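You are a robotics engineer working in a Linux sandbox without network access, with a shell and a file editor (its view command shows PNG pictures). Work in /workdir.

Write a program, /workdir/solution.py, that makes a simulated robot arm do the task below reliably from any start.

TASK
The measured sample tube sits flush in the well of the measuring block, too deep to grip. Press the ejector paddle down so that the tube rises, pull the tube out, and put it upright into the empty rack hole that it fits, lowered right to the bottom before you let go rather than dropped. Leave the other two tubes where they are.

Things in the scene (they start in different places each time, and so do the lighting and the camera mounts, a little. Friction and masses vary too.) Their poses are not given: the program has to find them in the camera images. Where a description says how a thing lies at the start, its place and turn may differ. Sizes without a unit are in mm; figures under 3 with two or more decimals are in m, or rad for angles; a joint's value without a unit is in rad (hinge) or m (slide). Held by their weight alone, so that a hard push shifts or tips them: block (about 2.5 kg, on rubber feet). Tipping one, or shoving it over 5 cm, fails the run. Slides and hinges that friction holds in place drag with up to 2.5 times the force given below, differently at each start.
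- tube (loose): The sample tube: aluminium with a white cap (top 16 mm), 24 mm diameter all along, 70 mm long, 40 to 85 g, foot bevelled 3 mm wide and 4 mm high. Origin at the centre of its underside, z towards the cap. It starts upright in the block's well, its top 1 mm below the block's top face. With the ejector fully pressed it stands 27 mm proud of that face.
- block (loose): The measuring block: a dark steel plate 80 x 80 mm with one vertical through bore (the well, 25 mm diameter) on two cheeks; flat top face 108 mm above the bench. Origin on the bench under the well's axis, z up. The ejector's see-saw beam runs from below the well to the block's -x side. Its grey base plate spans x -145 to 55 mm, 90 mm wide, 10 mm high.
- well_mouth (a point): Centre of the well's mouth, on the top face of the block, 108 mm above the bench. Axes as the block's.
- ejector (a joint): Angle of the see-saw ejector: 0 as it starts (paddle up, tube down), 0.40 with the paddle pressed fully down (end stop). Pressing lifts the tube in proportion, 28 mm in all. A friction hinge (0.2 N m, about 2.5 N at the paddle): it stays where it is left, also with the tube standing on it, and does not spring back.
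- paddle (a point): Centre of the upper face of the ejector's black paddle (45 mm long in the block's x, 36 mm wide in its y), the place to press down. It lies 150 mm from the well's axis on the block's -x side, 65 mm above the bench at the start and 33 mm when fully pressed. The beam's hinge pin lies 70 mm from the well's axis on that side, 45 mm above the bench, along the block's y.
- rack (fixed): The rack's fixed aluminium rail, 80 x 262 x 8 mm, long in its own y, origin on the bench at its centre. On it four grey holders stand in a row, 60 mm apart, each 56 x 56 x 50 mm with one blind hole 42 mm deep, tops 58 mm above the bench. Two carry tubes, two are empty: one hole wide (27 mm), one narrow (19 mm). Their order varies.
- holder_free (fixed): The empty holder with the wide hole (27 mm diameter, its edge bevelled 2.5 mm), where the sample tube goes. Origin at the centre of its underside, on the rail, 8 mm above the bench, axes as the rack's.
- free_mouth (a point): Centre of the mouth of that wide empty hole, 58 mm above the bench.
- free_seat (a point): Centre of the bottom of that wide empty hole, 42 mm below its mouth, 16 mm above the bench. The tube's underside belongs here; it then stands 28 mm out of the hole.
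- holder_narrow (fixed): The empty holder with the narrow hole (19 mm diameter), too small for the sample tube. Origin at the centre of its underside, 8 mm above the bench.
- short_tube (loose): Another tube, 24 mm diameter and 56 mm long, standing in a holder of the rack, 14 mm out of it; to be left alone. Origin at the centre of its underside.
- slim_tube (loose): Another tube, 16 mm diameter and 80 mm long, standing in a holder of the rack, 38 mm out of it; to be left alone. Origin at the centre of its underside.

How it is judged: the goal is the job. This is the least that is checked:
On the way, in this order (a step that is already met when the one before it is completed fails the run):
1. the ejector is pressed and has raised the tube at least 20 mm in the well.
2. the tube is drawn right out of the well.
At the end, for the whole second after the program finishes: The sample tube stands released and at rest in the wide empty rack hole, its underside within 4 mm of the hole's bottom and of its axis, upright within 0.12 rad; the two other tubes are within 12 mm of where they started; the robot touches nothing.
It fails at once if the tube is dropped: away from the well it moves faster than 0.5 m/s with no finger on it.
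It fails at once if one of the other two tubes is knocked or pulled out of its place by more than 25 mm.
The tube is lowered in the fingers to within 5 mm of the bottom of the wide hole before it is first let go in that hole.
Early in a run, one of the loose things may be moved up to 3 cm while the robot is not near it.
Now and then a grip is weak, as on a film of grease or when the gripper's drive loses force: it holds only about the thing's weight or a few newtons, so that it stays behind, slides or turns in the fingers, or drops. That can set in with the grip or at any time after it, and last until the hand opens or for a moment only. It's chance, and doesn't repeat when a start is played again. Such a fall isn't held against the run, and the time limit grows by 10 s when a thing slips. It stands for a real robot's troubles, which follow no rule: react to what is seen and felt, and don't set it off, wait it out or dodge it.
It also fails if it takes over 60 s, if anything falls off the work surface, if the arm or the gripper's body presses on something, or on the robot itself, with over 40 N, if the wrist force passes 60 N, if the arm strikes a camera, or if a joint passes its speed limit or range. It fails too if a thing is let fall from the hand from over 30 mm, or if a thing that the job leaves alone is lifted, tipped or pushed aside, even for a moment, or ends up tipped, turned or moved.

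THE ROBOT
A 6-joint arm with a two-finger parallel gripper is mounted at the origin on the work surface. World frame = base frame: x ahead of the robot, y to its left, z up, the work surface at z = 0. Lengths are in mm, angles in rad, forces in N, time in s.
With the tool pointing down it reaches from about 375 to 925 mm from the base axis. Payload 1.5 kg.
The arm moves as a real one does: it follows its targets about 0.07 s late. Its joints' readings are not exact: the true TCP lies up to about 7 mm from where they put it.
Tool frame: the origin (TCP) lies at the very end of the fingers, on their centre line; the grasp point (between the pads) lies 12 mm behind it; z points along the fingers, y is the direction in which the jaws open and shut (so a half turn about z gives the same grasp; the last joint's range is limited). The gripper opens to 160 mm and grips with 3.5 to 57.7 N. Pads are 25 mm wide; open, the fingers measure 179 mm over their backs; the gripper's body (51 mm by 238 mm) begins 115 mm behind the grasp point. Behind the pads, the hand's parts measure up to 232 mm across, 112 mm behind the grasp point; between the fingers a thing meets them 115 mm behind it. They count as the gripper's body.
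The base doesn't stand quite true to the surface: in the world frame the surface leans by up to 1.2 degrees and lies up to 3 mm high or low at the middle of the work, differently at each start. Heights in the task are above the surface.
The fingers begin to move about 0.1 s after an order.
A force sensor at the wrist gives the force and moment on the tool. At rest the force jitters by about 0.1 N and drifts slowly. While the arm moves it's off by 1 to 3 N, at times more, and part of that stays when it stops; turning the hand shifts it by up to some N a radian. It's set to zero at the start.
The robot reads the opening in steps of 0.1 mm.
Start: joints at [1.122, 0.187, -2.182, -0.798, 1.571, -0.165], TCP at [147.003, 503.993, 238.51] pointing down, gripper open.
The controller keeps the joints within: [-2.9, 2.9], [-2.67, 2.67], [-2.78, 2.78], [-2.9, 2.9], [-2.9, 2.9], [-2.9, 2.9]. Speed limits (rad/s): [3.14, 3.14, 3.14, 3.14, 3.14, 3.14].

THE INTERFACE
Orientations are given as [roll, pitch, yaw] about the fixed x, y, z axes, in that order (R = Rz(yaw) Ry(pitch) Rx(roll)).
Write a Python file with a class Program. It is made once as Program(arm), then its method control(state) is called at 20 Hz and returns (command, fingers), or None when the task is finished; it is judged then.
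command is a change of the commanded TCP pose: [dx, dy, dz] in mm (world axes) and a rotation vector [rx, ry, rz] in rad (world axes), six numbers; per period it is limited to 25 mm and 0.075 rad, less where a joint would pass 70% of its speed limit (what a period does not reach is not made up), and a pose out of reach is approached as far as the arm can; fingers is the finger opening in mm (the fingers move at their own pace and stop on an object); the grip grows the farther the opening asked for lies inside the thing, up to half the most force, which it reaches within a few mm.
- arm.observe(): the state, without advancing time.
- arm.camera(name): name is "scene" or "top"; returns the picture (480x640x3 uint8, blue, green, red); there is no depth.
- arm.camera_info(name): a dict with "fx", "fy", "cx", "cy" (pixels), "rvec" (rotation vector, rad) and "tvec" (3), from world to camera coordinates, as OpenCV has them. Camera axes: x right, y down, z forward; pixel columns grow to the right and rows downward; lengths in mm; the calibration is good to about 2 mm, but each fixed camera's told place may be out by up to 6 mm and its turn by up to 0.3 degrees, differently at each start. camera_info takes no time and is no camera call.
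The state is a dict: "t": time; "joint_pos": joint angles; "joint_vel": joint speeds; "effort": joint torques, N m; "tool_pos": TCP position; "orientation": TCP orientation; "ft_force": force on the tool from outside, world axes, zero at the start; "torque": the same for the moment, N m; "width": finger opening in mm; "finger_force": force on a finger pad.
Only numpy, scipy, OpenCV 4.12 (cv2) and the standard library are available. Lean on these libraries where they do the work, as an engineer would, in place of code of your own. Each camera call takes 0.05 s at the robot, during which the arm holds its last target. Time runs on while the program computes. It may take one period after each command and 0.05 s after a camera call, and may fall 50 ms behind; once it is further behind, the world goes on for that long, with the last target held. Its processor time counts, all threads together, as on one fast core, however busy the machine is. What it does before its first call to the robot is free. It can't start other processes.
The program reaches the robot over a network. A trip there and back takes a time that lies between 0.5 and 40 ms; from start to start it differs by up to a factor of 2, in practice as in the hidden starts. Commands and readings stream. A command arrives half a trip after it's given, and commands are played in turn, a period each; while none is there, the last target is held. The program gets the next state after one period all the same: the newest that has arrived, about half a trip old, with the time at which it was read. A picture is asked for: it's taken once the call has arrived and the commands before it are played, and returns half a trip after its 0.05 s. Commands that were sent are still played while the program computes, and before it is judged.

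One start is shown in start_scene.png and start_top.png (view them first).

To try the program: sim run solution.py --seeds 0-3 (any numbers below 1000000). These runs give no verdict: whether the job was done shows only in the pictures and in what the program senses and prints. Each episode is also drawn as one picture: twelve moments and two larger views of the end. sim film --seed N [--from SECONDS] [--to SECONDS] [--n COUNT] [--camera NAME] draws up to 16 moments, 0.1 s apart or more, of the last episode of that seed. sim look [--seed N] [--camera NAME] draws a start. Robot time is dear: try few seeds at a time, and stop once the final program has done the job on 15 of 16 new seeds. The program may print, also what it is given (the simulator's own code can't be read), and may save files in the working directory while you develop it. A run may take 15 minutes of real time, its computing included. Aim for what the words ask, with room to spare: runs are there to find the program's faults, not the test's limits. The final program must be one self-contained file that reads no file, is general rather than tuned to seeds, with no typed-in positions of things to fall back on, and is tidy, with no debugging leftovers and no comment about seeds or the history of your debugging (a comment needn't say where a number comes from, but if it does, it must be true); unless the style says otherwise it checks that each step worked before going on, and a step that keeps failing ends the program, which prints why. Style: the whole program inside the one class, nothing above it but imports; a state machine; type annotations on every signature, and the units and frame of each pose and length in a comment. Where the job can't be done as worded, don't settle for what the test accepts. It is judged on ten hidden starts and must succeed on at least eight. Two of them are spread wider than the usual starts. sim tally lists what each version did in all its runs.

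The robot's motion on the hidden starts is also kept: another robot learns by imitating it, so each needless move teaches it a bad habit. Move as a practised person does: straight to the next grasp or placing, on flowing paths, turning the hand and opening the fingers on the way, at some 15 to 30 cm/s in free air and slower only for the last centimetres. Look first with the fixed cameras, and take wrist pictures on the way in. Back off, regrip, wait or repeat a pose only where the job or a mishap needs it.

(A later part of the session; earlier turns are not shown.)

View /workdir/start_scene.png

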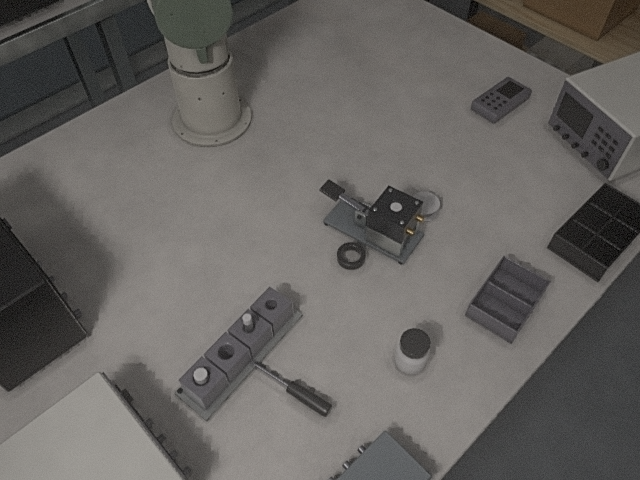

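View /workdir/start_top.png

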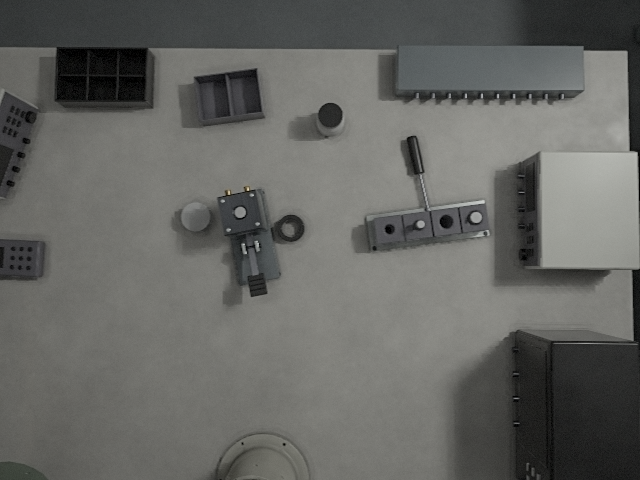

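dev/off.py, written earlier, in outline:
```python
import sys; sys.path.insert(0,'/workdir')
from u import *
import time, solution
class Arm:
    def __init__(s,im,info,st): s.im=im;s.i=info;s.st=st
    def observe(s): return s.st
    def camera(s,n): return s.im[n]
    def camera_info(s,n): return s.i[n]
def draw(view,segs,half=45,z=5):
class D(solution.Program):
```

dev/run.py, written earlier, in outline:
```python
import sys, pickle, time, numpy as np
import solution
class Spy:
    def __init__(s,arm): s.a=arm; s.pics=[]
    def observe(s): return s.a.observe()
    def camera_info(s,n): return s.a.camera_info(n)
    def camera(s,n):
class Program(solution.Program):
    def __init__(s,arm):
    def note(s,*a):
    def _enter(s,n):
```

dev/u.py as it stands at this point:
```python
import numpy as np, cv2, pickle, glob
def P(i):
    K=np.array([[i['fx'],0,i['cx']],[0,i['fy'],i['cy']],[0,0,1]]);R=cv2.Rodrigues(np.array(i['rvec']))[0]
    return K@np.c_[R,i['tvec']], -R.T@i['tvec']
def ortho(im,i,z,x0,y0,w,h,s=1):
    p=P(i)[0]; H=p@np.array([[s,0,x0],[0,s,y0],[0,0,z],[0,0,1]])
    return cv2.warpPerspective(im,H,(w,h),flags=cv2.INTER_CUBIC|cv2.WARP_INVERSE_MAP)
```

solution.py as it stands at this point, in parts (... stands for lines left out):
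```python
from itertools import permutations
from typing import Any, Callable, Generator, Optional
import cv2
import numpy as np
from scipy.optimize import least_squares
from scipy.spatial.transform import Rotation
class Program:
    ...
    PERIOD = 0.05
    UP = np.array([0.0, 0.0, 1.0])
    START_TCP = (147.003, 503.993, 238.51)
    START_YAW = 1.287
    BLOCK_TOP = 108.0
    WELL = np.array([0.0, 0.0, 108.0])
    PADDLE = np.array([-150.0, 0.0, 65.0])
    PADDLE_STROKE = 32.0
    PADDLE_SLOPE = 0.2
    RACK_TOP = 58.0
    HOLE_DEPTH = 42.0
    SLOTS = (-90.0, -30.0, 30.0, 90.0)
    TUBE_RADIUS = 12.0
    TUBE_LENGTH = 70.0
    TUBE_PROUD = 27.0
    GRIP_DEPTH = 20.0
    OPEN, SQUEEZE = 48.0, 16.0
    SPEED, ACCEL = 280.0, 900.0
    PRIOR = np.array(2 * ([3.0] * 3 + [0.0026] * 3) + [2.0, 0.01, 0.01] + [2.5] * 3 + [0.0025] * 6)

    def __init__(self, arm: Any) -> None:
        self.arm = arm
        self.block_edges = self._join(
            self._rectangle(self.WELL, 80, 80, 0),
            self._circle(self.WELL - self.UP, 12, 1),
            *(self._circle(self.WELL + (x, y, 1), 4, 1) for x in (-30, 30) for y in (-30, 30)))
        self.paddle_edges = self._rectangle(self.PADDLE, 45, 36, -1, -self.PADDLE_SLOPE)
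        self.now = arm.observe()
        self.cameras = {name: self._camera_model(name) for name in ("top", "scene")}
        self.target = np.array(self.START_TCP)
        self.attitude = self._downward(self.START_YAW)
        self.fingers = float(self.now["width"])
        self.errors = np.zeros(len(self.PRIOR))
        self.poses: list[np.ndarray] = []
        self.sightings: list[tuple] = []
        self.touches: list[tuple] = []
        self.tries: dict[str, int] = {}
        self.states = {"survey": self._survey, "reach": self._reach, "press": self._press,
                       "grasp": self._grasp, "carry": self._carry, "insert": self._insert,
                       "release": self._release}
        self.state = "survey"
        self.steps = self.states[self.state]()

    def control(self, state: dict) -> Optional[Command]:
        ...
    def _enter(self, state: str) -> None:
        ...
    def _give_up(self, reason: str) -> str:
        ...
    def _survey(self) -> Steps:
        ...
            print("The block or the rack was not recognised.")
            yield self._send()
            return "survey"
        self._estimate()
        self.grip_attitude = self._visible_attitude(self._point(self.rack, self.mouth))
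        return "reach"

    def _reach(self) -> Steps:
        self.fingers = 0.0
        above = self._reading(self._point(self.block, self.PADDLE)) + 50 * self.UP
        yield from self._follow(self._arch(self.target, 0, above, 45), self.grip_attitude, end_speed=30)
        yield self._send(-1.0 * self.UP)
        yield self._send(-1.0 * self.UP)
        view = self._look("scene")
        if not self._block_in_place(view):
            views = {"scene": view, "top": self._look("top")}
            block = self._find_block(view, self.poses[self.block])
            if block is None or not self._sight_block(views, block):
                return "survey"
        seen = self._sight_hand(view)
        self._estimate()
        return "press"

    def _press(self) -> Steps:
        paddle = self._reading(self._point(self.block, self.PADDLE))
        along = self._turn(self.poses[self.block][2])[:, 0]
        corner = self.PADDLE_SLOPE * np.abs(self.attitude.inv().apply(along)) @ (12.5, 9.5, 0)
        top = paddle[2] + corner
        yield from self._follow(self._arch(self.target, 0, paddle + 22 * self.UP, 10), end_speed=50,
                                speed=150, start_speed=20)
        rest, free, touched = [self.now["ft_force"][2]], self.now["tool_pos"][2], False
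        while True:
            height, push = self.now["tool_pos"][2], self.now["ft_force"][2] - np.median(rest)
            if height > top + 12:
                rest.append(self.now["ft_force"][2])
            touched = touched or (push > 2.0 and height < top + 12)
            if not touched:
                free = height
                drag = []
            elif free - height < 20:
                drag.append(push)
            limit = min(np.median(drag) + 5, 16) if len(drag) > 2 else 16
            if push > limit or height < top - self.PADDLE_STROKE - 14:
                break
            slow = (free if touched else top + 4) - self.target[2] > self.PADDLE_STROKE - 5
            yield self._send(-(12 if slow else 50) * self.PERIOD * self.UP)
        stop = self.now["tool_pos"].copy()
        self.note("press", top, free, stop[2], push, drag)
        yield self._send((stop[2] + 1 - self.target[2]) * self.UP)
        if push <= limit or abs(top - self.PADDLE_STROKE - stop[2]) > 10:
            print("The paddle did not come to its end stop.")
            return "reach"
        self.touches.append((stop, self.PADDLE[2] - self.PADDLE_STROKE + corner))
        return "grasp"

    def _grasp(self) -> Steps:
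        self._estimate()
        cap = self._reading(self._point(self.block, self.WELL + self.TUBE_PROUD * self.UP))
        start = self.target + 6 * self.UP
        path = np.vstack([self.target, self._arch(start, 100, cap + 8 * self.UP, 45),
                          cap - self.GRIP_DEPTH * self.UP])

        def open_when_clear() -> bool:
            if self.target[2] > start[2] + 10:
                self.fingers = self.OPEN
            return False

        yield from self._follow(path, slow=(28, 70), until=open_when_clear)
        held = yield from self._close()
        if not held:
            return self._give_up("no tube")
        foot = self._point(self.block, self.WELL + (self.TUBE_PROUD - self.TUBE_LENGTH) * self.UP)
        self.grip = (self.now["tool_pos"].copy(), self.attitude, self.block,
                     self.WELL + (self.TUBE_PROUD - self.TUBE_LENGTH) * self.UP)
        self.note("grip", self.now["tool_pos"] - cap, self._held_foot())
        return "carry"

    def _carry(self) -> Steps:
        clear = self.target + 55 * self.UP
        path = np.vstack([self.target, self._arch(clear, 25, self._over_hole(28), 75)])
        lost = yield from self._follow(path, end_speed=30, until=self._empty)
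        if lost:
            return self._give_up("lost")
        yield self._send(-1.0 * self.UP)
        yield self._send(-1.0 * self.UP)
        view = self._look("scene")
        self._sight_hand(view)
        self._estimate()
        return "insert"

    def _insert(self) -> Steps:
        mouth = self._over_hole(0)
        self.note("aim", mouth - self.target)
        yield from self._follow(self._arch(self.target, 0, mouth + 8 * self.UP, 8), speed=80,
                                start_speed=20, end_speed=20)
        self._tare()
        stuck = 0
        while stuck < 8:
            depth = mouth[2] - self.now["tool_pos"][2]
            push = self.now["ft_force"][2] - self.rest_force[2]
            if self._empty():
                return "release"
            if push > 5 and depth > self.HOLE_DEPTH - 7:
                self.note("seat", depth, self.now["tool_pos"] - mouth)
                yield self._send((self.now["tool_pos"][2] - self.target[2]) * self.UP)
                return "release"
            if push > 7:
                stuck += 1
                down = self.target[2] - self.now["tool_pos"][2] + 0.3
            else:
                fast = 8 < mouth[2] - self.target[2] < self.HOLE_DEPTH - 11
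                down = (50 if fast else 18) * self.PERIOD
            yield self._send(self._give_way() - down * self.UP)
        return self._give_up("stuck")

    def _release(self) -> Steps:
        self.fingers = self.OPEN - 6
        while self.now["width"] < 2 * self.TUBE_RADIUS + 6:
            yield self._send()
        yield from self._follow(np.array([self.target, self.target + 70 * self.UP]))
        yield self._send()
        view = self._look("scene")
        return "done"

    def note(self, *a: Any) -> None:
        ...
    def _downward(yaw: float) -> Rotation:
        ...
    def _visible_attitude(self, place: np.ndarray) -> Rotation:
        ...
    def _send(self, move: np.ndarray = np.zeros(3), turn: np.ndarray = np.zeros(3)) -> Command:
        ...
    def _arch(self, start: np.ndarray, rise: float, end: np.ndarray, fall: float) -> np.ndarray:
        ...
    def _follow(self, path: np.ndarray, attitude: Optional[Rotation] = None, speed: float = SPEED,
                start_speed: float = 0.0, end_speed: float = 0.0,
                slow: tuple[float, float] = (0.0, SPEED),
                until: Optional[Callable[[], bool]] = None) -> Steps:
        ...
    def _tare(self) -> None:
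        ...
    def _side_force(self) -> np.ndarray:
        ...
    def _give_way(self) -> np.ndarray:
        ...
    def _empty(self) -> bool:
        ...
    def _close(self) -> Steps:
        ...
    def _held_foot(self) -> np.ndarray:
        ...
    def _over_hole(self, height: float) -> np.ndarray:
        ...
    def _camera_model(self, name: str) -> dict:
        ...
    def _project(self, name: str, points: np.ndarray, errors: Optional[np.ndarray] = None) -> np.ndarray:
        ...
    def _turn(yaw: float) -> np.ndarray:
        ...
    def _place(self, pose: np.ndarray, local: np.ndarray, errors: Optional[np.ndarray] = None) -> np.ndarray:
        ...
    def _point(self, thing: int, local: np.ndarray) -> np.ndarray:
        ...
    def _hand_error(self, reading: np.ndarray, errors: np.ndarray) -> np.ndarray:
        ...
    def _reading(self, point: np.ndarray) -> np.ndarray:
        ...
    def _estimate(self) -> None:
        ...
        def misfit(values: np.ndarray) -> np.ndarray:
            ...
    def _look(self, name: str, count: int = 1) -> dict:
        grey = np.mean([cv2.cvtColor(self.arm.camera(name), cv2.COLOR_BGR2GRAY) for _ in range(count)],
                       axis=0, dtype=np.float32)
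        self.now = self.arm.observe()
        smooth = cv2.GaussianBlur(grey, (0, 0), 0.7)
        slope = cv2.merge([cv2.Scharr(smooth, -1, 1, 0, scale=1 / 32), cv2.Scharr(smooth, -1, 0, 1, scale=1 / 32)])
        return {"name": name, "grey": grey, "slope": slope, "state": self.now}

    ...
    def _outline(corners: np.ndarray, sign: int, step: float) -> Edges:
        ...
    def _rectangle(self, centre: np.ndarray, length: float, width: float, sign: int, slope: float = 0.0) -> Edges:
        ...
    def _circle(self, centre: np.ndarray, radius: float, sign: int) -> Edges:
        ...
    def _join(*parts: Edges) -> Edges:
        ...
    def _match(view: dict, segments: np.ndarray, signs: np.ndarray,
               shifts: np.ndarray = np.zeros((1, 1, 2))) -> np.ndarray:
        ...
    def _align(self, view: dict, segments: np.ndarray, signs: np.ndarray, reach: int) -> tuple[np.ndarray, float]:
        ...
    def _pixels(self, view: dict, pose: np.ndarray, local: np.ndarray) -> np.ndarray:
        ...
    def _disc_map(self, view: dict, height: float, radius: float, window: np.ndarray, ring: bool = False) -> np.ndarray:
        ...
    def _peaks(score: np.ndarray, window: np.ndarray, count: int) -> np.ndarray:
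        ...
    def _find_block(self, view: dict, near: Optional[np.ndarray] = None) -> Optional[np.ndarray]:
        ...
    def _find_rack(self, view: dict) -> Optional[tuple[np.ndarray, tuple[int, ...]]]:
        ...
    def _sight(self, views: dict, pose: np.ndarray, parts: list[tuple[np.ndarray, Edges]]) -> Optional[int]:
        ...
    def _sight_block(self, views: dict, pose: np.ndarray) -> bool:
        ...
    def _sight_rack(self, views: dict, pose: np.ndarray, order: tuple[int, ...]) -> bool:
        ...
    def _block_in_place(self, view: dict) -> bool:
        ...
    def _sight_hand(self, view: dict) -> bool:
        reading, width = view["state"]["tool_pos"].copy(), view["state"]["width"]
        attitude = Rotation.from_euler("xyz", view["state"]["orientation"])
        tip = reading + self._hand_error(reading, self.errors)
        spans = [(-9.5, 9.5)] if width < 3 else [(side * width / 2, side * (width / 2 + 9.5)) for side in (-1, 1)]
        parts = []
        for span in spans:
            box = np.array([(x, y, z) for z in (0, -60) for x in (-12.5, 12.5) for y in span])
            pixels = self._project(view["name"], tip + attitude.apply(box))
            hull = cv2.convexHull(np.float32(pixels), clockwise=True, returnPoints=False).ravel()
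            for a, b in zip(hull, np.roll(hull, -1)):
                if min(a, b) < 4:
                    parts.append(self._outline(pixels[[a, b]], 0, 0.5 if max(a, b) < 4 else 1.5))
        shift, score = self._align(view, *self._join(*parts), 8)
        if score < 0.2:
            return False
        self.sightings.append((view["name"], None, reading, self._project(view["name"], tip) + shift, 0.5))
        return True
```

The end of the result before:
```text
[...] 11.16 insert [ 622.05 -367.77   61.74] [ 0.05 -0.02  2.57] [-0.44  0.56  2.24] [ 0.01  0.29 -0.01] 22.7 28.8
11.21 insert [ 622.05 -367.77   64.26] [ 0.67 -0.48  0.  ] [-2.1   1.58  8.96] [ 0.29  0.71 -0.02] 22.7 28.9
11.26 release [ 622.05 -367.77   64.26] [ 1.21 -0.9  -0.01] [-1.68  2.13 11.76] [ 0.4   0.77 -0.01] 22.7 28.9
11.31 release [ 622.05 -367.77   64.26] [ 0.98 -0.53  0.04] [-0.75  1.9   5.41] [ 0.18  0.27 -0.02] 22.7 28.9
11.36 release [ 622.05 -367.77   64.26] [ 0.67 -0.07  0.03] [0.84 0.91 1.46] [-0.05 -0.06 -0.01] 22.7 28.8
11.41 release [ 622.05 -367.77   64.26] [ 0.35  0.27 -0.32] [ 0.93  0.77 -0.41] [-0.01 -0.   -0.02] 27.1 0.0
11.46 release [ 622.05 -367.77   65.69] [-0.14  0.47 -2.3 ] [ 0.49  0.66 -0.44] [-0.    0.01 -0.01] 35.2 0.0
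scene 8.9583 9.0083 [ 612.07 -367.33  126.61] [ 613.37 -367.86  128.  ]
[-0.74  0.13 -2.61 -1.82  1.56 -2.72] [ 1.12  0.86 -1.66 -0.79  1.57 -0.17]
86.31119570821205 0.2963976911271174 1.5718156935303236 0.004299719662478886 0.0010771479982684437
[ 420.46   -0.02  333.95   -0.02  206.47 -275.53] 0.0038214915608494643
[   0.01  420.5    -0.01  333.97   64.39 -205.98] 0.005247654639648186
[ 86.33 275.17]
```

```bash
cd /workdir; cat > dev/ed.py <<'E'
import re
def sub(s,name,new):
    m=re.search(r'(    @staticmethod\n)?    def %s\(.*?(?=\n    (def |@|# ---)|\Z)'%name,s,re.S)
    return s[:m.start()]+new.strip('\n')+'\n'+s[m.end():]
E
python3 - <<'E'
import sys; sys.path.insert(0,'dev')
from ed import sub
s=open('solution.py').read()
s=s.replace("280.0, 900.0","280.0, 700.0").replace('"release": self._release}','"release": self._release, "search": self._search}')
s=sub(s,'_reach','''
    def _reach(self) -> Steps:
        self.fingers = 0.0
        above = self._reading(self._point(self.block, self.PADDLE)) + 55 * self.UP
        yield from self._follow([above + 35 * self.UP, above], self.grip_attitude)
        view = self._look("scene")
        if not self._block_in_place(view):
            views = {"scene": view, "top": self._look("top")}
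            block = self._find_block(view, self.poses[self.block])
            self.note("moved", block - self.poses[self.block])
            if block is None or not self._sight_block(views, block):
                return "survey"
        seen = self._sight_hand(view)
        self._estimate()
        return "press"
''')
s=sub(s,'_press','''
    def _press(self) -> Steps:
        along = self._turn(self.poses[self.block][2])[:, 0]
        corner = self.PADDLE_SLOPE * np.abs(self.attitude.inv().apply(along)) @ (12.5, 9.5, 0)
        top = self._reading(self._point(self.block, self.PADDLE)) + corner * self.UP
        yield from self._follow([top + 25 * self.UP, top + 8 * self.UP], end_speed=50, speed=150)
        free, drag = top[2] + 12, []
        while True:
            height, push = self.now["tool_pos"][2], self.now["ft_force"][2]
            if not drag and self.now["finger_force"] < 0.5:
                free = height
            elif len(drag) < 8:
                drag.append(push)
            stopped = push > (np.median(drag) + 5 if len(drag) > 2 else 16)
            if stopped or height < top[2] - self.PADDLE_STROKE - 12:
                break
            slow = (free if drag else top[2] + 4) - self.target[2] > self.PADDLE_STROKE - 3
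            yield self._send(-(14 if slow else 50) * self.PERIOD * self.UP)
        stop = self.now["tool_pos"].copy()
        self.note("press", top[2], free, stop[2], push, drag)
        yield self._send((stop[2] + 1 - self.target[2]) * self.UP)
        if not stopped or abs(top[2] - self.PADDLE_STROKE - stop[2]) > 9:
            print("The paddle did not come to its end stop.")
            return "reach"
        self.touches.append((stop, self.PADDLE[2] - self.PADDLE_STROKE + corner))
        return "grasp"
''')
s=sub(s,'_grasp','''
    def _grasp(self) -> Steps:
        self._estimate()
        cap = self._reading(self._point(self.block, self.WELL + self.TUBE_PROUD * self.UP))
        over = cap + 38 * self.UP
        crest = np.r_[0.7 * self.target[:2] + 0.3 * over[:2], over[2]]
        self.fingers = self.OPEN
        yield from self._follow([crest, over, cap - self.GRIP_DEPTH * self.UP], rounding=(80, 28), slow=(25, 90))
        held = yield from self._close()
        if not held:
            return self._give_up("no tube")
        self.grip = (self.now["tool_pos"].copy(), self.attitude, self.block,
                     self.WELL + (self.TUBE_PROUD - self.TUBE_LENGTH) * self.UP)
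        self.note("grip", self.now["tool_pos"] - cap, self._held_foot())
        return "carry"
''')
s=sub(s,'_carry','''
    def _carry(self) -> Steps:
        hover = self._over_hole(28)
        lost = yield from self._follow([self.target + 78 * self.UP, hover + 40 * self.UP, hover], until=self._empty)
        if lost:
            return "search"
        view = self._look("scene")
        self._sight_hand(view)
        self._estimate()
        return "insert"

    def _search(self) -> Steps:
        self.fingers = self.OPEN
        yield from self._follow([np.r_[self.target[:2], 240], np.array(self.START_TCP)], self._downward(self.START_YAW))
        views = {name: self._look(name, 2) for name in self.cameras}
        return "done"
''')
s=sub(s,'_insert','''
    def _insert(self) -> Steps:
        mouth = self._over_hole(0)
        self.note("aim", mouth - self.target)
        yield from self._follow([mouth + 16 * self.UP, mouth + 5 * self.UP], speed=70, end_speed=25)
        self._tare()
        stuck = 0
        while stuck < 8:
            depth = mouth[2] - self.now["tool_pos"][2]
            push = self.now["ft_force"][2] - self.rest_force[2]
            if self._empty():
                return "release"
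            if push > 5 and depth > self.HOLE_DEPTH - 7:
                self.note("seat", depth, self.now["tool_pos"] - mouth)
                yield self._send((self.now["tool_pos"][2] - self.target[2]) * self.UP)
                return "release"
            if push > 7:
                stuck += 1
                down = self.target[2] - self.now["tool_pos"][2] + 0.3
            else:
                fast = 6 < mouth[2] - self.target[2] < self.HOLE_DEPTH - 5
                down = (40 if fast else 22) * self.PERIOD
            yield self._send(self._give_way() - down * self.UP)
        return self._give_up("stuck")
''')
s=s.replace("self._follow(np.array([self.target, self.target + 70 * self.UP]))","self._follow([self.target + 70 * self.UP])")
s=sub(s,'_arch','''
    def _route(self, corners: list[np.ndarray], rounding: tuple[float, ...]) -> np.ndarray:
        points, t = [self.target], np.linspace(0, 1, 30)[:, None]
        for corner, after, cut in zip(corners[:-1], corners[1:], rounding):
            back, ahead = (leg * min(cut / (np.linalg.norm(leg) + 1e-6), 0.8)
                           for leg in (points[-1] - corner, after - corner))
            points += list(corner + (1 - t) ** 2 * back + t ** 2 * ahead)
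        return np.array(points + [corners[-1]])
''')
s=sub(s,'_follow','''
    def _follow(self, corners: list[np.ndarray], attitude: Optional[Rotation] = None,
                rounding: tuple[float, ...] = (32, 32, 32), speed: float = SPEED, end_speed: float = 0.0,
                slow: tuple[float, float] = (0.0, SPEED),
                until: Optional[Callable[[], bool]] = None) -> Steps:
        path = self._route(corners, rounding)
        run = np.r_[0, np.cumsum(np.linalg.norm(np.diff(path, axis=0), axis=1) + 1e-6)]
        s = np.linspace(0, run[-1], max(int(run[-1] / 2), 8))
        points = np.column_stack([np.interp(s, run, axis) for axis in path.T])
        bend = np.linalg.norm(np.gradient(np.gradient(points, s, axis=0), s, axis=0), axis=1)
        turn = (attitude * self.attitude.inv()).as_rotvec() if attitude is not None else np.zeros(3)
        speed = min(speed, 0.8 * s[-1] / max(np.linalg.norm(turn), 1e-6))
        limit = np.minimum(speed, np.sqrt(self.ACCEL / np.maximum(bend, 1e-9)))
        limit = np.where(s > s[-1] - slow[0], np.minimum(limit, slow[1]), limit)
        limit[[0, -1]] = 0.0, end_speed
        gain = 2 * self.ACCEL * s
        square = np.minimum(np.minimum.accumulate(limit ** 2 - gain) + gain,
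                            np.minimum.accumulate((limit ** 2 + gain)[::-1])[::-1] - gain)
        pace = np.sqrt(np.maximum(square, 1.0))
        times = np.r_[0, np.cumsum(2 * np.diff(s) / (pace[1:] + pace[:-1]))]
        ticks = np.interp(np.linspace(0, times[-1], int(np.ceil(times[-1] / self.PERIOD)) + 1), times, s)
        if end_speed == 0:
            ticks = np.r_[0, np.cumsum(np.convolve(np.diff(ticks), np.ones(4) / 4))]
        moves = np.diff(np.column_stack([np.interp(ticks, s, axis) for axis in points.T]), axis=0)
        share = np.clip(ticks / (0.92 * s[-1]), 0, 1)
        for move, part in zip(moves, np.diff(share ** 2 * (3 - 2 * share))):
            if until is not None and until():
                return True
            yield self._send(move, part * turn)
        return False
''')
s=s.replace('''        grey = np.mean([cv2''','''        before = self.arm.observe()
        grey = np.mean([cv2''').replace('"state": self.now}','"state": self.now,\n                "reading": (before["tool_pos"] + self.now["tool_pos"]) / 2}').replace('view["state"]["tool_pos"].copy()','view["reading"]')
open('solution.py','w').write(s)
E
sim run dev/run.py --seeds 4-9 | grep -v drawn
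```

```text
seed 4: ran (13.52 s, 0.25 s of it while the program computed)
  peaks (forces smoothed over 0.04 s; joint_speed as a share of its limit): {'wrist_N': 14.53, 'joint_speed': 0.48}
  printed:
    LOG 75586
    reach@0.2 press@2.5 grasp@4.1 carry@6.3 insert@9.1 release@11.1 done@12.2
      fit 3.8  align reach [0.4 0. ] 0.60
      align reach [-1.4 -0.8] 0.58
      fit 4.1  press 70.263783859619 69.7929699394573 37.29016241051267 9.344070535200158 [2.58 3.71 3.55 3.19 2.55 3.55 3.16 3.46]
      fit 4.2  grip [  0.48   0.43 -19.54] [ 0.25 -0.   50.46]
      align carry [-3.6 -0.4] 0.63
      fit 7.5  aim [  4.79   2.66 -28.37]
      seat 38.89515760523541 [  1.94  -2.13 -38.9 ]
seed 5: ran (14.62 s, 0.25 s of it while the program computed)
  peaks (forces smoothed over 0.04 s; joint_speed as a share of its limit): {'wrist_N': 17.25, 'joint_speed': 0.33}
  printed:
    LOG 38497
    reach@0.2 press@3.2 grasp@4.8 carry@7.0 insert@10.2 release@12.2 done@13.3
      fit 3.3  align reach [ 0.  -0.2] 0.65
      align reach [-2.4  0.2] 0.75
      fit 4.0  press 69.86668644573722 69.62792405703426 37.571337232336624 11.865419104758445 [5.22 4.84 5.61 4.86 4.1  4.85 5.55 5.76]
      fit 4.1  grip [  0.04   0.03 -20.02] [ 0.69  0.   49.98]
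      align carry [-2.2 -1. ] 0.41
      fit 5.2  aim [  3.31   1.29 -29.24]
      seat 41.200054768567014 [  0.59  -1.21 -41.2 ]
seed 6: ran (13.32 s, 0.3 s of it while the program computed)
  peaks (forces smoothed over 0.04 s; joint_speed as a share of its limit): {'wrist_N': 16.21, 'joint_speed': 0.4}
  printed:
    LOG 62254
    reach@0.2 press@2.9 grasp@4.3 carry@6.5 insert@8.7 release@10.9 done@12.0
      fit 2.3  align reach [0.2 0. ] 0.59
      align reach [-1.8  0.8] 0.66
      fit 2.8  press 69.87863124046294 71.6625257002685 38.62108409239185 9.380810328168227 [3.26 3.79 2.74 2.87 3.58 3.28 2.07 3.34]
      fit 2.8  grip [  0.03   0.03 -20.02] [-0.03 -0.   49.98]
      align carry [-1.4 -0.2] 0.63
      fit 3.7  aim [  1.67   0.72 -28.15]
      seat 43.137646557647585 [  0.31  -0.   -43.14]
seed 7: ran (15.07 s, 0.26 s of it while the program computed)
  peaks (forces smoothed over 0.04 s; joint_speed as a share of its limit): {'wrist_N': 21.92, 'joint_speed': 0.33}
  printed:
    LOG 51533
    reach@0.2 press@2.6 grasp@4.2 carry@6.4 insert@10.4 release@12.7 done@13.8
      fit 4.6  align reach [ 0.2 -0.2] 0.65
      align reach [-1.4  1.6] 0.54
      fit 5.2  press 73.11665640354461 74.95515974829398 41.69650960564079 13.936192455556753 [7.13 7.88 7.26 5.83 7.08 5.69 6.07 6.83]
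      fit 5.3  grip [ -0.29   0.   -20.25] [ 0.66  0.   49.75]
      align carry [-2.2 -3.4] 0.38
      fit 7.7  aim [  5.76  -0.97 -31.12]
      seat 44.970966567930645 [ -0.72   0.65 -44.97]
seed 8: ran (14.33 s, 0.27 s of it while the program computed)
  peaks (forces smoothed over 0.04 s; joint_speed as a share of its limit): {'wrist_N': 16.91, 'joint_speed': 0.4}
  printed:
    LOG 75649
    reach@0.2 press@3.4 grasp@5.1 carry@7.3 insert@9.8 release@11.9 done@13.0
      fit 4.0  align reach [0.2 0. ] 0.63
      align reach [-1.   1.6] 0.55
      fit 4.5  press 68.38562189447991 68.17375637044303 33.319454997898056 11.91201060018093 [1.96 5.68 5.05 4.52 4.33 4.85 5.03 5.92]
      fit 5.0  grip [  0.1    0.09 -19.96] [-0.42 -0.   50.05]
      align carry [-1.4 -1. ] 0.60
      fit 6.5  aim [  2.21   0.4  -28.68]
      seat 41.71686092086409 [  1.08  -1.81 -41.72]
seed 9: ran (14.58 s, 0.26 s of it while the program computed)
  peaks (forces smoothed over 0.04 s; joint_speed as a share of its limit): {'wrist_N': 18.68, 'joint_speed': 0.38}
  printed:
    LOG 96530
    reach@0.2 press@3.2 grasp@4.9 carry@7.1 insert@10.2 release@12.2 done@13.3
      fit 4.1  align reach [0. 0.] 0.67
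      align reach [ 0.  -0.4] 0.75
      fit 4.1  press 67.39801639674155 64.47914220316657 31.032045548319413 12.883989579387462 [5.19 5.03 4.86 5.54 5.   4.14 5.   6.13]
      fit 5.3  grip [  0.03   0.05 -20.03] [-0.66 -0.   49.97]
      align carry [-1.4 -1.8] 0.53
      fit 6.7  aim [  3.21  -0.45 -29.43]
      seat 38.986966992414594 [  0.86  -1.8  -38.99]
6 run
```

```bash
cd /workdir/dev; cat > rep.py <<'E'
from off import *
from scipy.spatial.transform import Rotation as Ro
from scipy.optimize import least_squares
def fk(q):
    Rz=lambda a:Ro.from_rotvec([0,0,a]).as_matrix();Ry=lambda a:Ro.from_rotvec([0,a,0]).as_matrix()
    R=Rz(q[0]);p=R@[0,86.3,339.7];R=R@Ry(q[1]);p=p+R@[0,0,420.5];R=R@Ry(-q[2]);p=p+R@[0,0,334.];R=R@Ry(q[3]);p=p+R@[0,0,206.2]
    R=R@Rz(q[4]-np.pi/2);return p+R@[275.3,0,0]
def J(q): return np.array([(fk(q+1e-4*e)-fk(q))/1e-4 for e in np.eye(6)[:5]]).T
E=[]
for f in sorted(glob.glob('logs/*.pkl')):
    d=pickle.load(open(f,'rb'))
    if not any(a[2]=='seat' for a in d['N']): continue
    arm=Arm({n:im for n,im,a,b in d['pics'][:4]},d['I'],d['L'][0][0]);p=D(arm);p.control(arm.st)
    H=[]
    for st in('reach','carry'):
        a=[a for a in d['N'] if a[2]=='align' and a[0]==st][-1]
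        pic=[x for x in d['pics'] if abs(x[3]['t']-a[3]['state']['t'])<1e-6][0]
        v=dict(a[3]);v['reading']=(pic[2]['tool_pos']+pic[3]['tool_pos'])/2
        p._sight_hand(v);H.append(p.sightings.pop()+(J(pic[3]['joint_pos']),));p.sightings.append(H[-1][:5]);p._estimate();p.sightings.pop()
    at=lambda n:[l[0] for l in d['L'] if abs(l[0]['t']-[a[1] for a in d['N'] if a[2]==n][-1])<1e-6][0]
    pr=[a for a in d['N'] if a[2]=='press'][-1]
    E.append(dict(f=f,p=p,H=H,stop=at('press'),grip=at('grip'),seat=at('seat')))
print(fk(E[0]['stop']['joint_pos'])-E[0]['stop']['tool_pos'])
def solve(e,sj,sg,sf,se=0.5,sc=3,sr=.0026,truth=False):
    p=e['p'];pri=np.r_[2*([sc]*3+[sr]*3),2,.01,.01,[se]*3,[sg]*6,[sj]*5,sf,sf];n=len(pri)
    Js={k:J(e[k]['joint_pos']) for k in('stop','grip','seat')}
    def hand(x,r,j): return r+p._hand_error(r,x)+j@x[24:29]
    def pr(nm,w,x):
        c=np.array([320,240]);return (p._project(nm,w,x)-c)*(1+x[29+(nm=='scene')])+c
    def out(v):
        x=v[:n];P_=v[n:].reshape(-1,3)
        off=p._place(P_[0],np.array([0,0,65.]),x)-hand(x,e['grip']['tool_pos'],Js['grip'])
        R=Ro.from_euler('xyz',e['grip']['orientation']);o=R.inv().apply(off);gy=o[1];o[1]=0
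        return hand(x,e['seat']['tool_pos'],Js['seat'])+R.apply(o)-p._place(P_[1],p.mouth-[0,0,42],x),gy
    def res(v):
        x=v[:n];P_=v[n:].reshape(-1,3);o=[x/pri]
        for nm,t,pt,px,s in p.sightings:o.append((pr(nm,p._place(P_[t],pt,x),x)-px)/s)
        for nm,t,pt,px,s,j in e['H']:o.append((pr(nm,hand(x,pt,j),x)-px)/s)
        tip=hand(x,e['stop']['tool_pos'],Js['stop']);o.append([tip[2]-35.7-x[12]-x[13:15]@(tip[:2]-(550,0))])
        if truth:o.append(out(v)[0]/[1.3,1.3,.7])
        return np.concatenate(o)
    r=least_squares(res,np.r_[np.zeros(n),np.ravel(p.poses)],x_scale=np.r_[pri,3,3,.02,3,3,.02],method='lm')
    ev=r.cost+.5*np.linalg.slogdet((r.jac*np.r_[pri,np.ones(6)]).T@(r.jac*np.r_[pri,np.ones(6)]))[1]
    return np.r_[out(r.x)[0],out(r.x)[1],ev],r.x[:n]/pri
for cfg in[(1e-6,.0025,1e-6,2.5),(.003,.001,1e-6),(.003,.001,.005),(.005,.001,.005),(.003,.003,.005),(.003,.005,.005),(.003,.001,.01),(.003,.001,.005,.5,3,.0018),(.003,.001,.005,.5,3,.004)]:
    o=np.array([solve(e,*cfg)[0] for e in E]);print(cfg,o.mean(0),o.std(0),np.mean([solve(e,*cfg,truth=True)[0][-1] for e in E]))
X=np.array([solve(e,.003,.002,.005,truth=True)[1] for e in E]);print(X.mean(0));print(X.std(0))
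E
python3 rep.py
```

```text
[-0.24 -0.04 -0.03]
(1e-06, 0.0025, 1e-06, 2.5) [ 0.62 -1.14  0.16  0.94 34.47] [0.88 0.77 2.1  0.47 2.03] 37.08062108522283
(0.003, 0.001, 1e-06) [ 0.92 -1.29  0.1   1.18 34.75] [0.98 0.87 2.06 0.43 2.27] 37.40133873119866
(0.003, 0.001, 0.005) [ 1.06 -1.61  0.5   1.1  35.29] [1.05 0.91 2.16 0.44 2.37] 38.060326405868764
(0.005, 0.001, 0.005) [ 0.51 -1.1   0.24  0.87 34.97] [1.24 1.12 2.34 0.48 2.14] 37.64486376326507
(0.003, 0.003, 0.005) [ 0.92 -1.53  0.58  0.8  34.98] [0.95 0.89 2.   0.44 2.1 ] 37.71746668280774
(0.003, 0.005, 0.005) [ 0.75 -1.49  0.63  0.51 34.83] [0.85 0.88 1.81 0.46 1.94] 37.63530018240579
(0.003, 0.001, 0.01) [ 1.14 -1.8   0.7   1.05 36.12] [1.09 0.92 2.2  0.45 2.41] 38.95616829854963
(0.003, 0.001, 0.005, 0.5, 3, 0.0018) [ 1.21 -1.61  0.53  1.06 35.22] [1.16 0.99 2.41 0.45 2.51] 38.07212876562134
(0.003, 0.001, 0.005, 0.5, 3, 0.004) [ 0.75 -1.52  0.38  1.14 35.69] [0.94 0.83 1.96 0.43 2.23] 38.42007529632467
[ 0.24  0.1  -0.13 -0.01  0.34 -0.51  0.63  0.05 -0.4  -0.14  0.5  -0.17  0.    0.21  0.44 -0.15 -0.34  0.09 -0.01  0.68 -0.1  -0.11 -0.05 -0.29 -1.26 -0.13 -0.15  0.06 -0.58  0.3   0.08]
[0.53 0.51 0.12 0.52 0.55 0.45 0.51 0.32 0.49 0.39 0.55 0.53 0.55 0.54 0.81 0.09 0.05 0.1  0.17 0.22 0.04 0.2  0.13 0.31 0.2  0.31 0.29 0.16 0.08 0.22 0.26]
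```

```bash
cd /workdir; sed -i 's/\[2.5\] \* 3 + \[0.0025\] \* 6/[3.5] * 3 + [0.004] * 6/' solution.py; cat > dev/drop.py <<'E'
import sys, numpy as np
sys.path.insert(0,'/workdir/dev')
import run
class Program(run.Program):
    k=0; at=None
    def control(s,st):
        o=super().control(st)
        if o is not None and s.state=='carry' and s.k<4:
            if s.at is None:
                s.y0=s.target[1]; s.at=np.random.default_rng(int(abs(s.poses[0][0])*100)).uniform(.15,.7)
                s.y1=s._over_hole(0)[1]
            if s.k or (s.target[1]-s.y0)/(s.y1-s.y0)>s.at:
                s.k+=1; return o[0],27.
        return o
E
sim run dev/drop.py --seeds 10-12
```

```text
seed 10: ran (14.42 s, 0.29 s of it while the program computed)
  peaks (forces smoothed over 0.04 s; joint_speed as a share of its limit): {'wrist_N': 19.02, 'joint_speed': 0.37}
  printed:
    LOG 43852
    reach@0.2 press@3.4 grasp@5.0 carry@7.2 search@9.1 done@13.1
      fit 5.7  align reach [0.2 0. ] 0.65
      align reach [0.  0.6] 0.69
      fit 5.7  press 69.32703297118647 69.1161935086426 36.38498795457518 12.75737409454801 [5.38 5.29 5.55 4.98 4.12 4.81 5.1  5.58]
      fit 5.7  grip [ -0.01   0.14 -20.09] [ 0.14 -0.   49.91]
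seed 11: ran (14.25 s, 0.28 s of it while the program computed)
  peaks (forces smoothed over 0.04 s; joint_speed as a share of its limit): {'wrist_N': 18.71, 'joint_speed': 0.4}
  printed:
    LOG 26928
    reach@0.2 press@3.0 grasp@4.7 carry@6.9 search@8.9 done@12.9
      fit 2.5  align reach [ 0.2 -0.2] 0.61
      align reach [-4.4 -1.4] 0.68
      fit 4.4  press 65.30574505230396 62.60543422333069 30.119878211406956 13.381427800201418 [3.56 3.36 3.88 4.18 3.83 3.48 3.   4.15]
      fit 4.8  grip [  0.17   0.21 -19.88] [-0.95 -0.   50.12]
seed 12: ran (12.75 s, 0.28 s of it while the program computed)
  peaks (forces smoothed over 0.04 s; joint_speed as a share of its limit): {'wrist_N': 15.48, 'joint_speed': 0.41}
  printed:
    LOG 18969
    reach@0.2 press@2.8 grasp@4.4 carry@6.6 search@8.2 done@11.4
      fit 5.6  align reach [ 0.  -0.4] 0.62
      align reach [-3.  -0.4] 0.45
      fit 6.5  press 64.95293167321005 64.59209240155838 33.432693687923695 10.747082036913296 [3.6  4.94 4.44 4.23 4.02 3.75 4.96 6.21]
      fit 6.5  grip [ -1.95  -1.2  -21.44] [-0.54  0.   48.56]
seed 10 drawn, picture: /workdir/pics/film_16_10.png
seed 11 drawn, picture: /workdir/pics/film_16_11.png
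seed 12 drawn, picture: /workdir/pics/film_16_12.png
3 run
```

```bash
cd /workdir/dev; python3 -c "
from u import *
R=[]
for k in (43852,26928,18969):
    d=pickle.load(open(f'logs/{k}.pkl','rb'));p=d['pics']
    R.append(np.hstack([cv2.resize(np.clip(p[i][1][120:400,120:520]*1.4,0,255).astype('u1'),None,fx=2.5,fy=2.5,interpolation=cv2.INTER_CUBIC) for i in(-3,-1)]))
cv2.imwrite('a.png',np.vstack(R))"; sim film --seed 10 --from 8.8 --to 12 --n 16 --camera top
```

View /workdir/dev/a.png

```text
picture: /workdir/dev/pics/part_0_10.png
```

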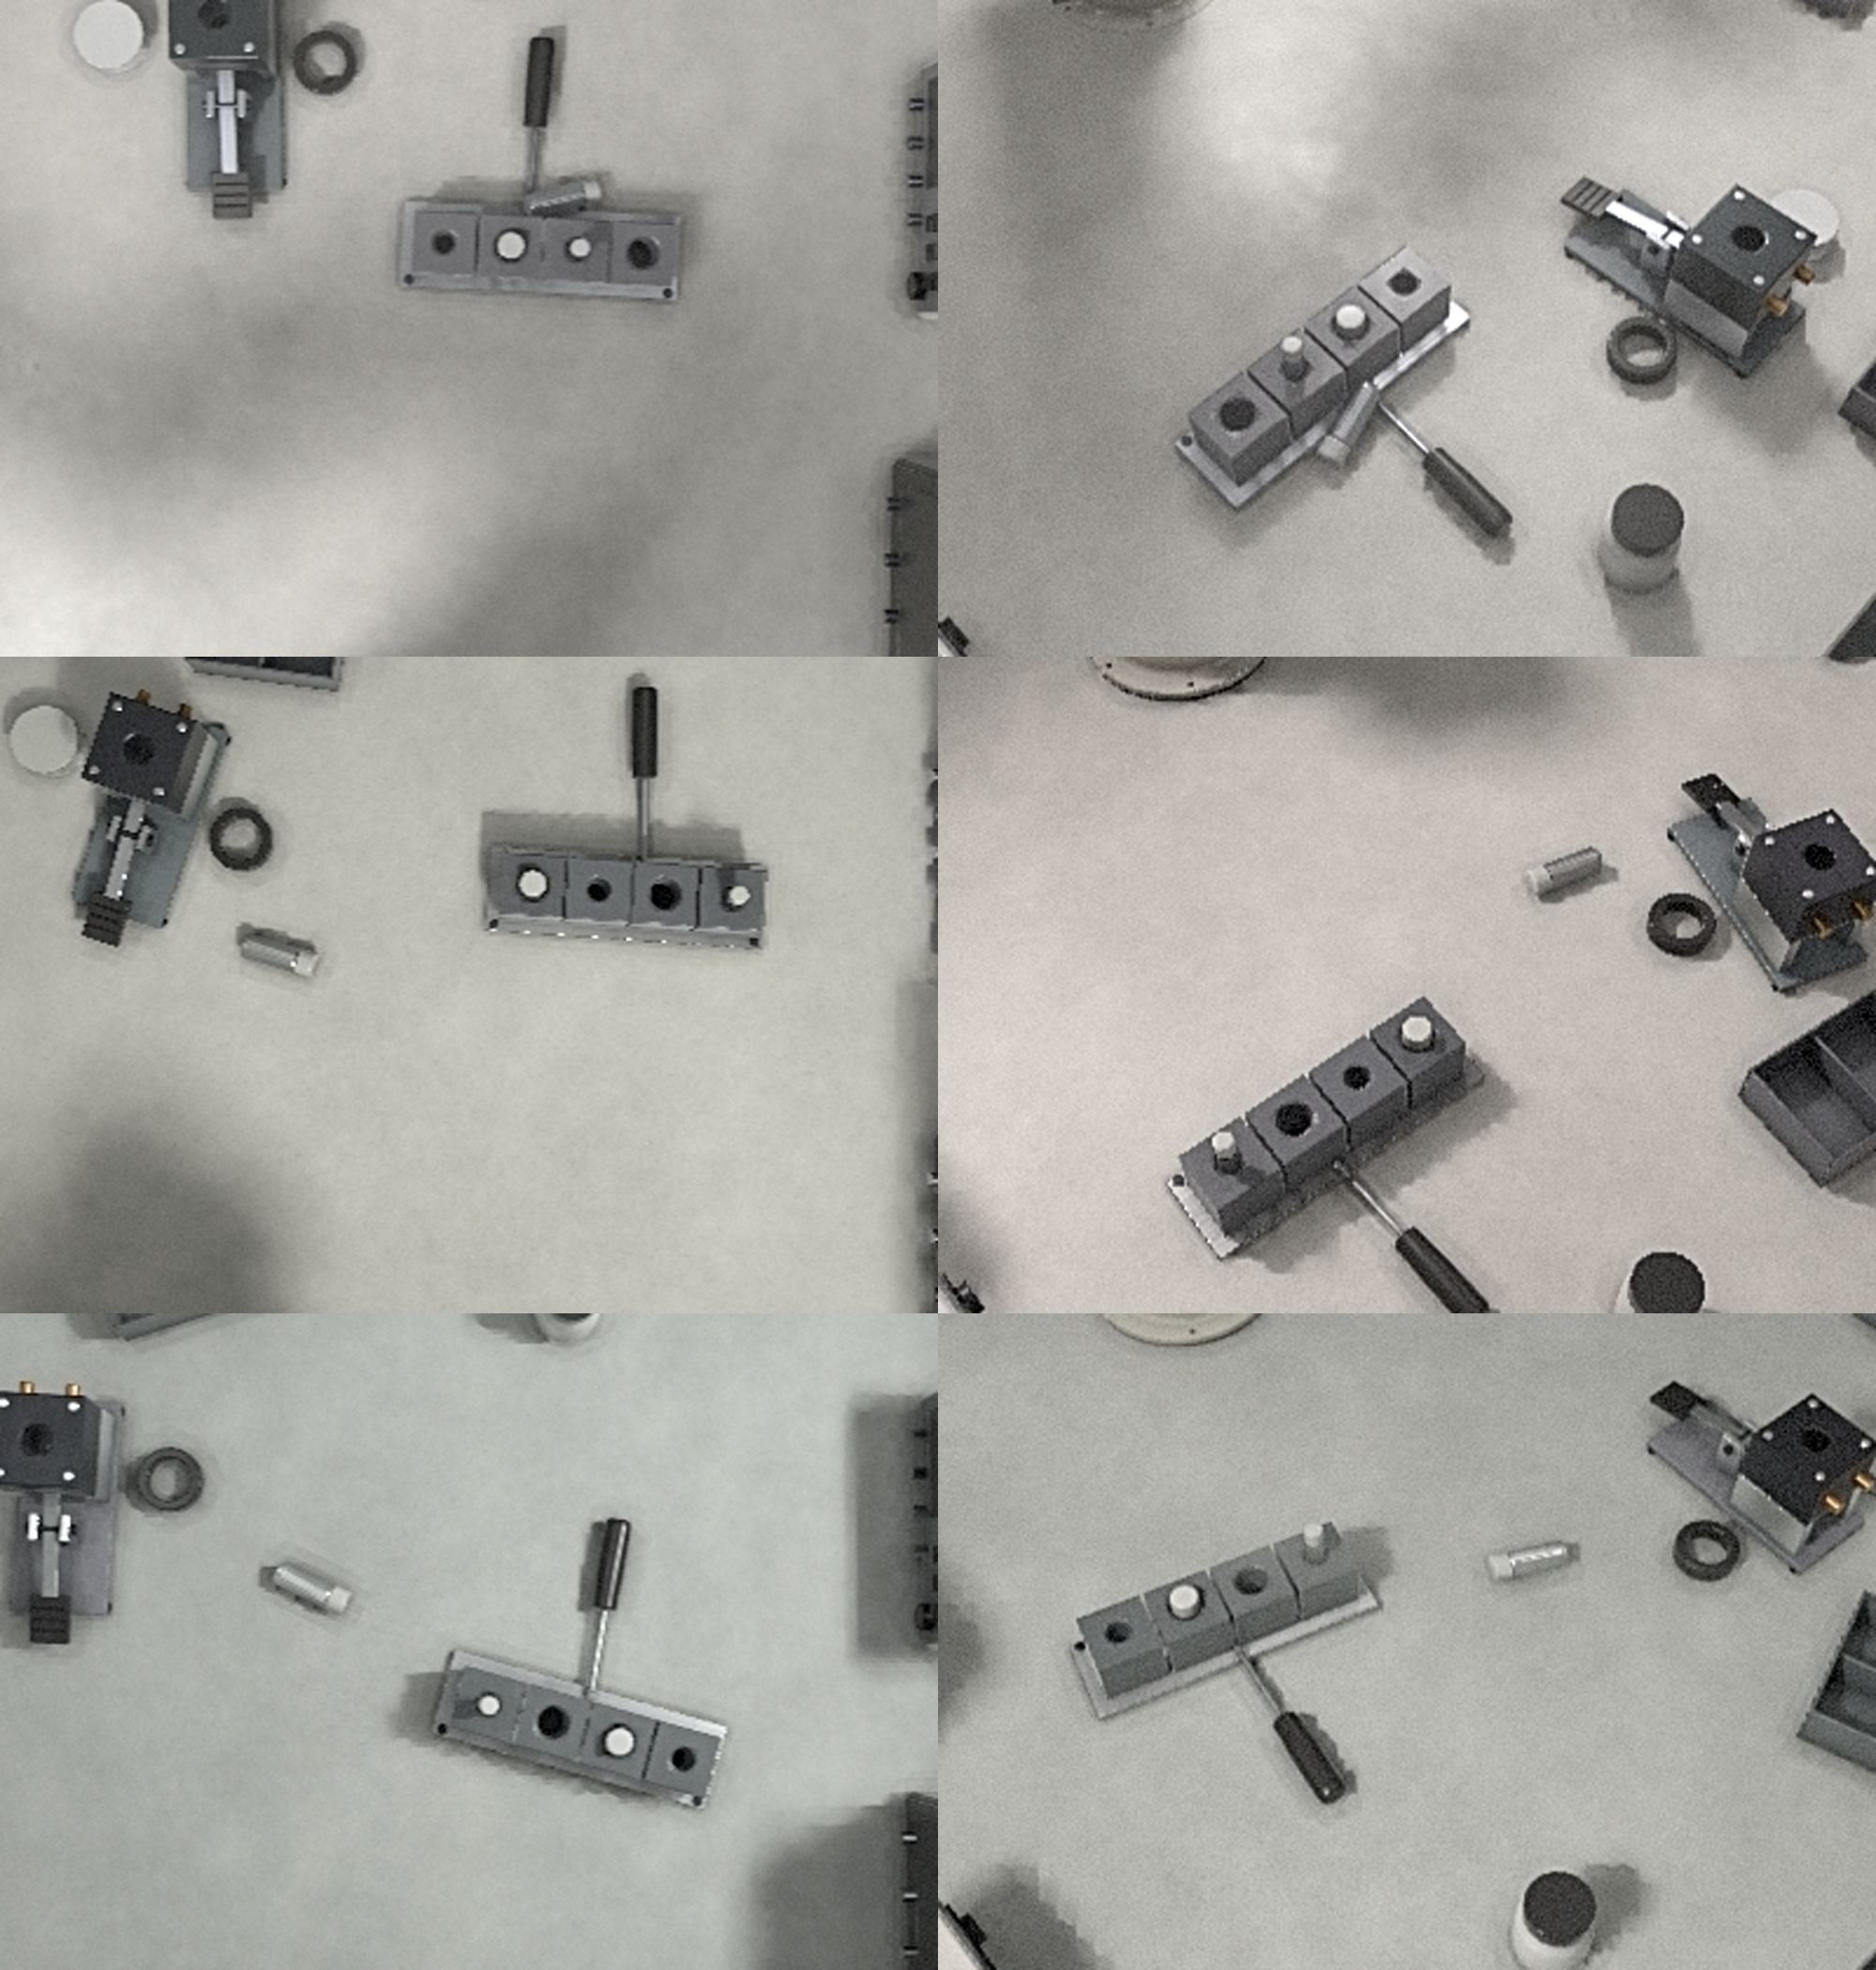

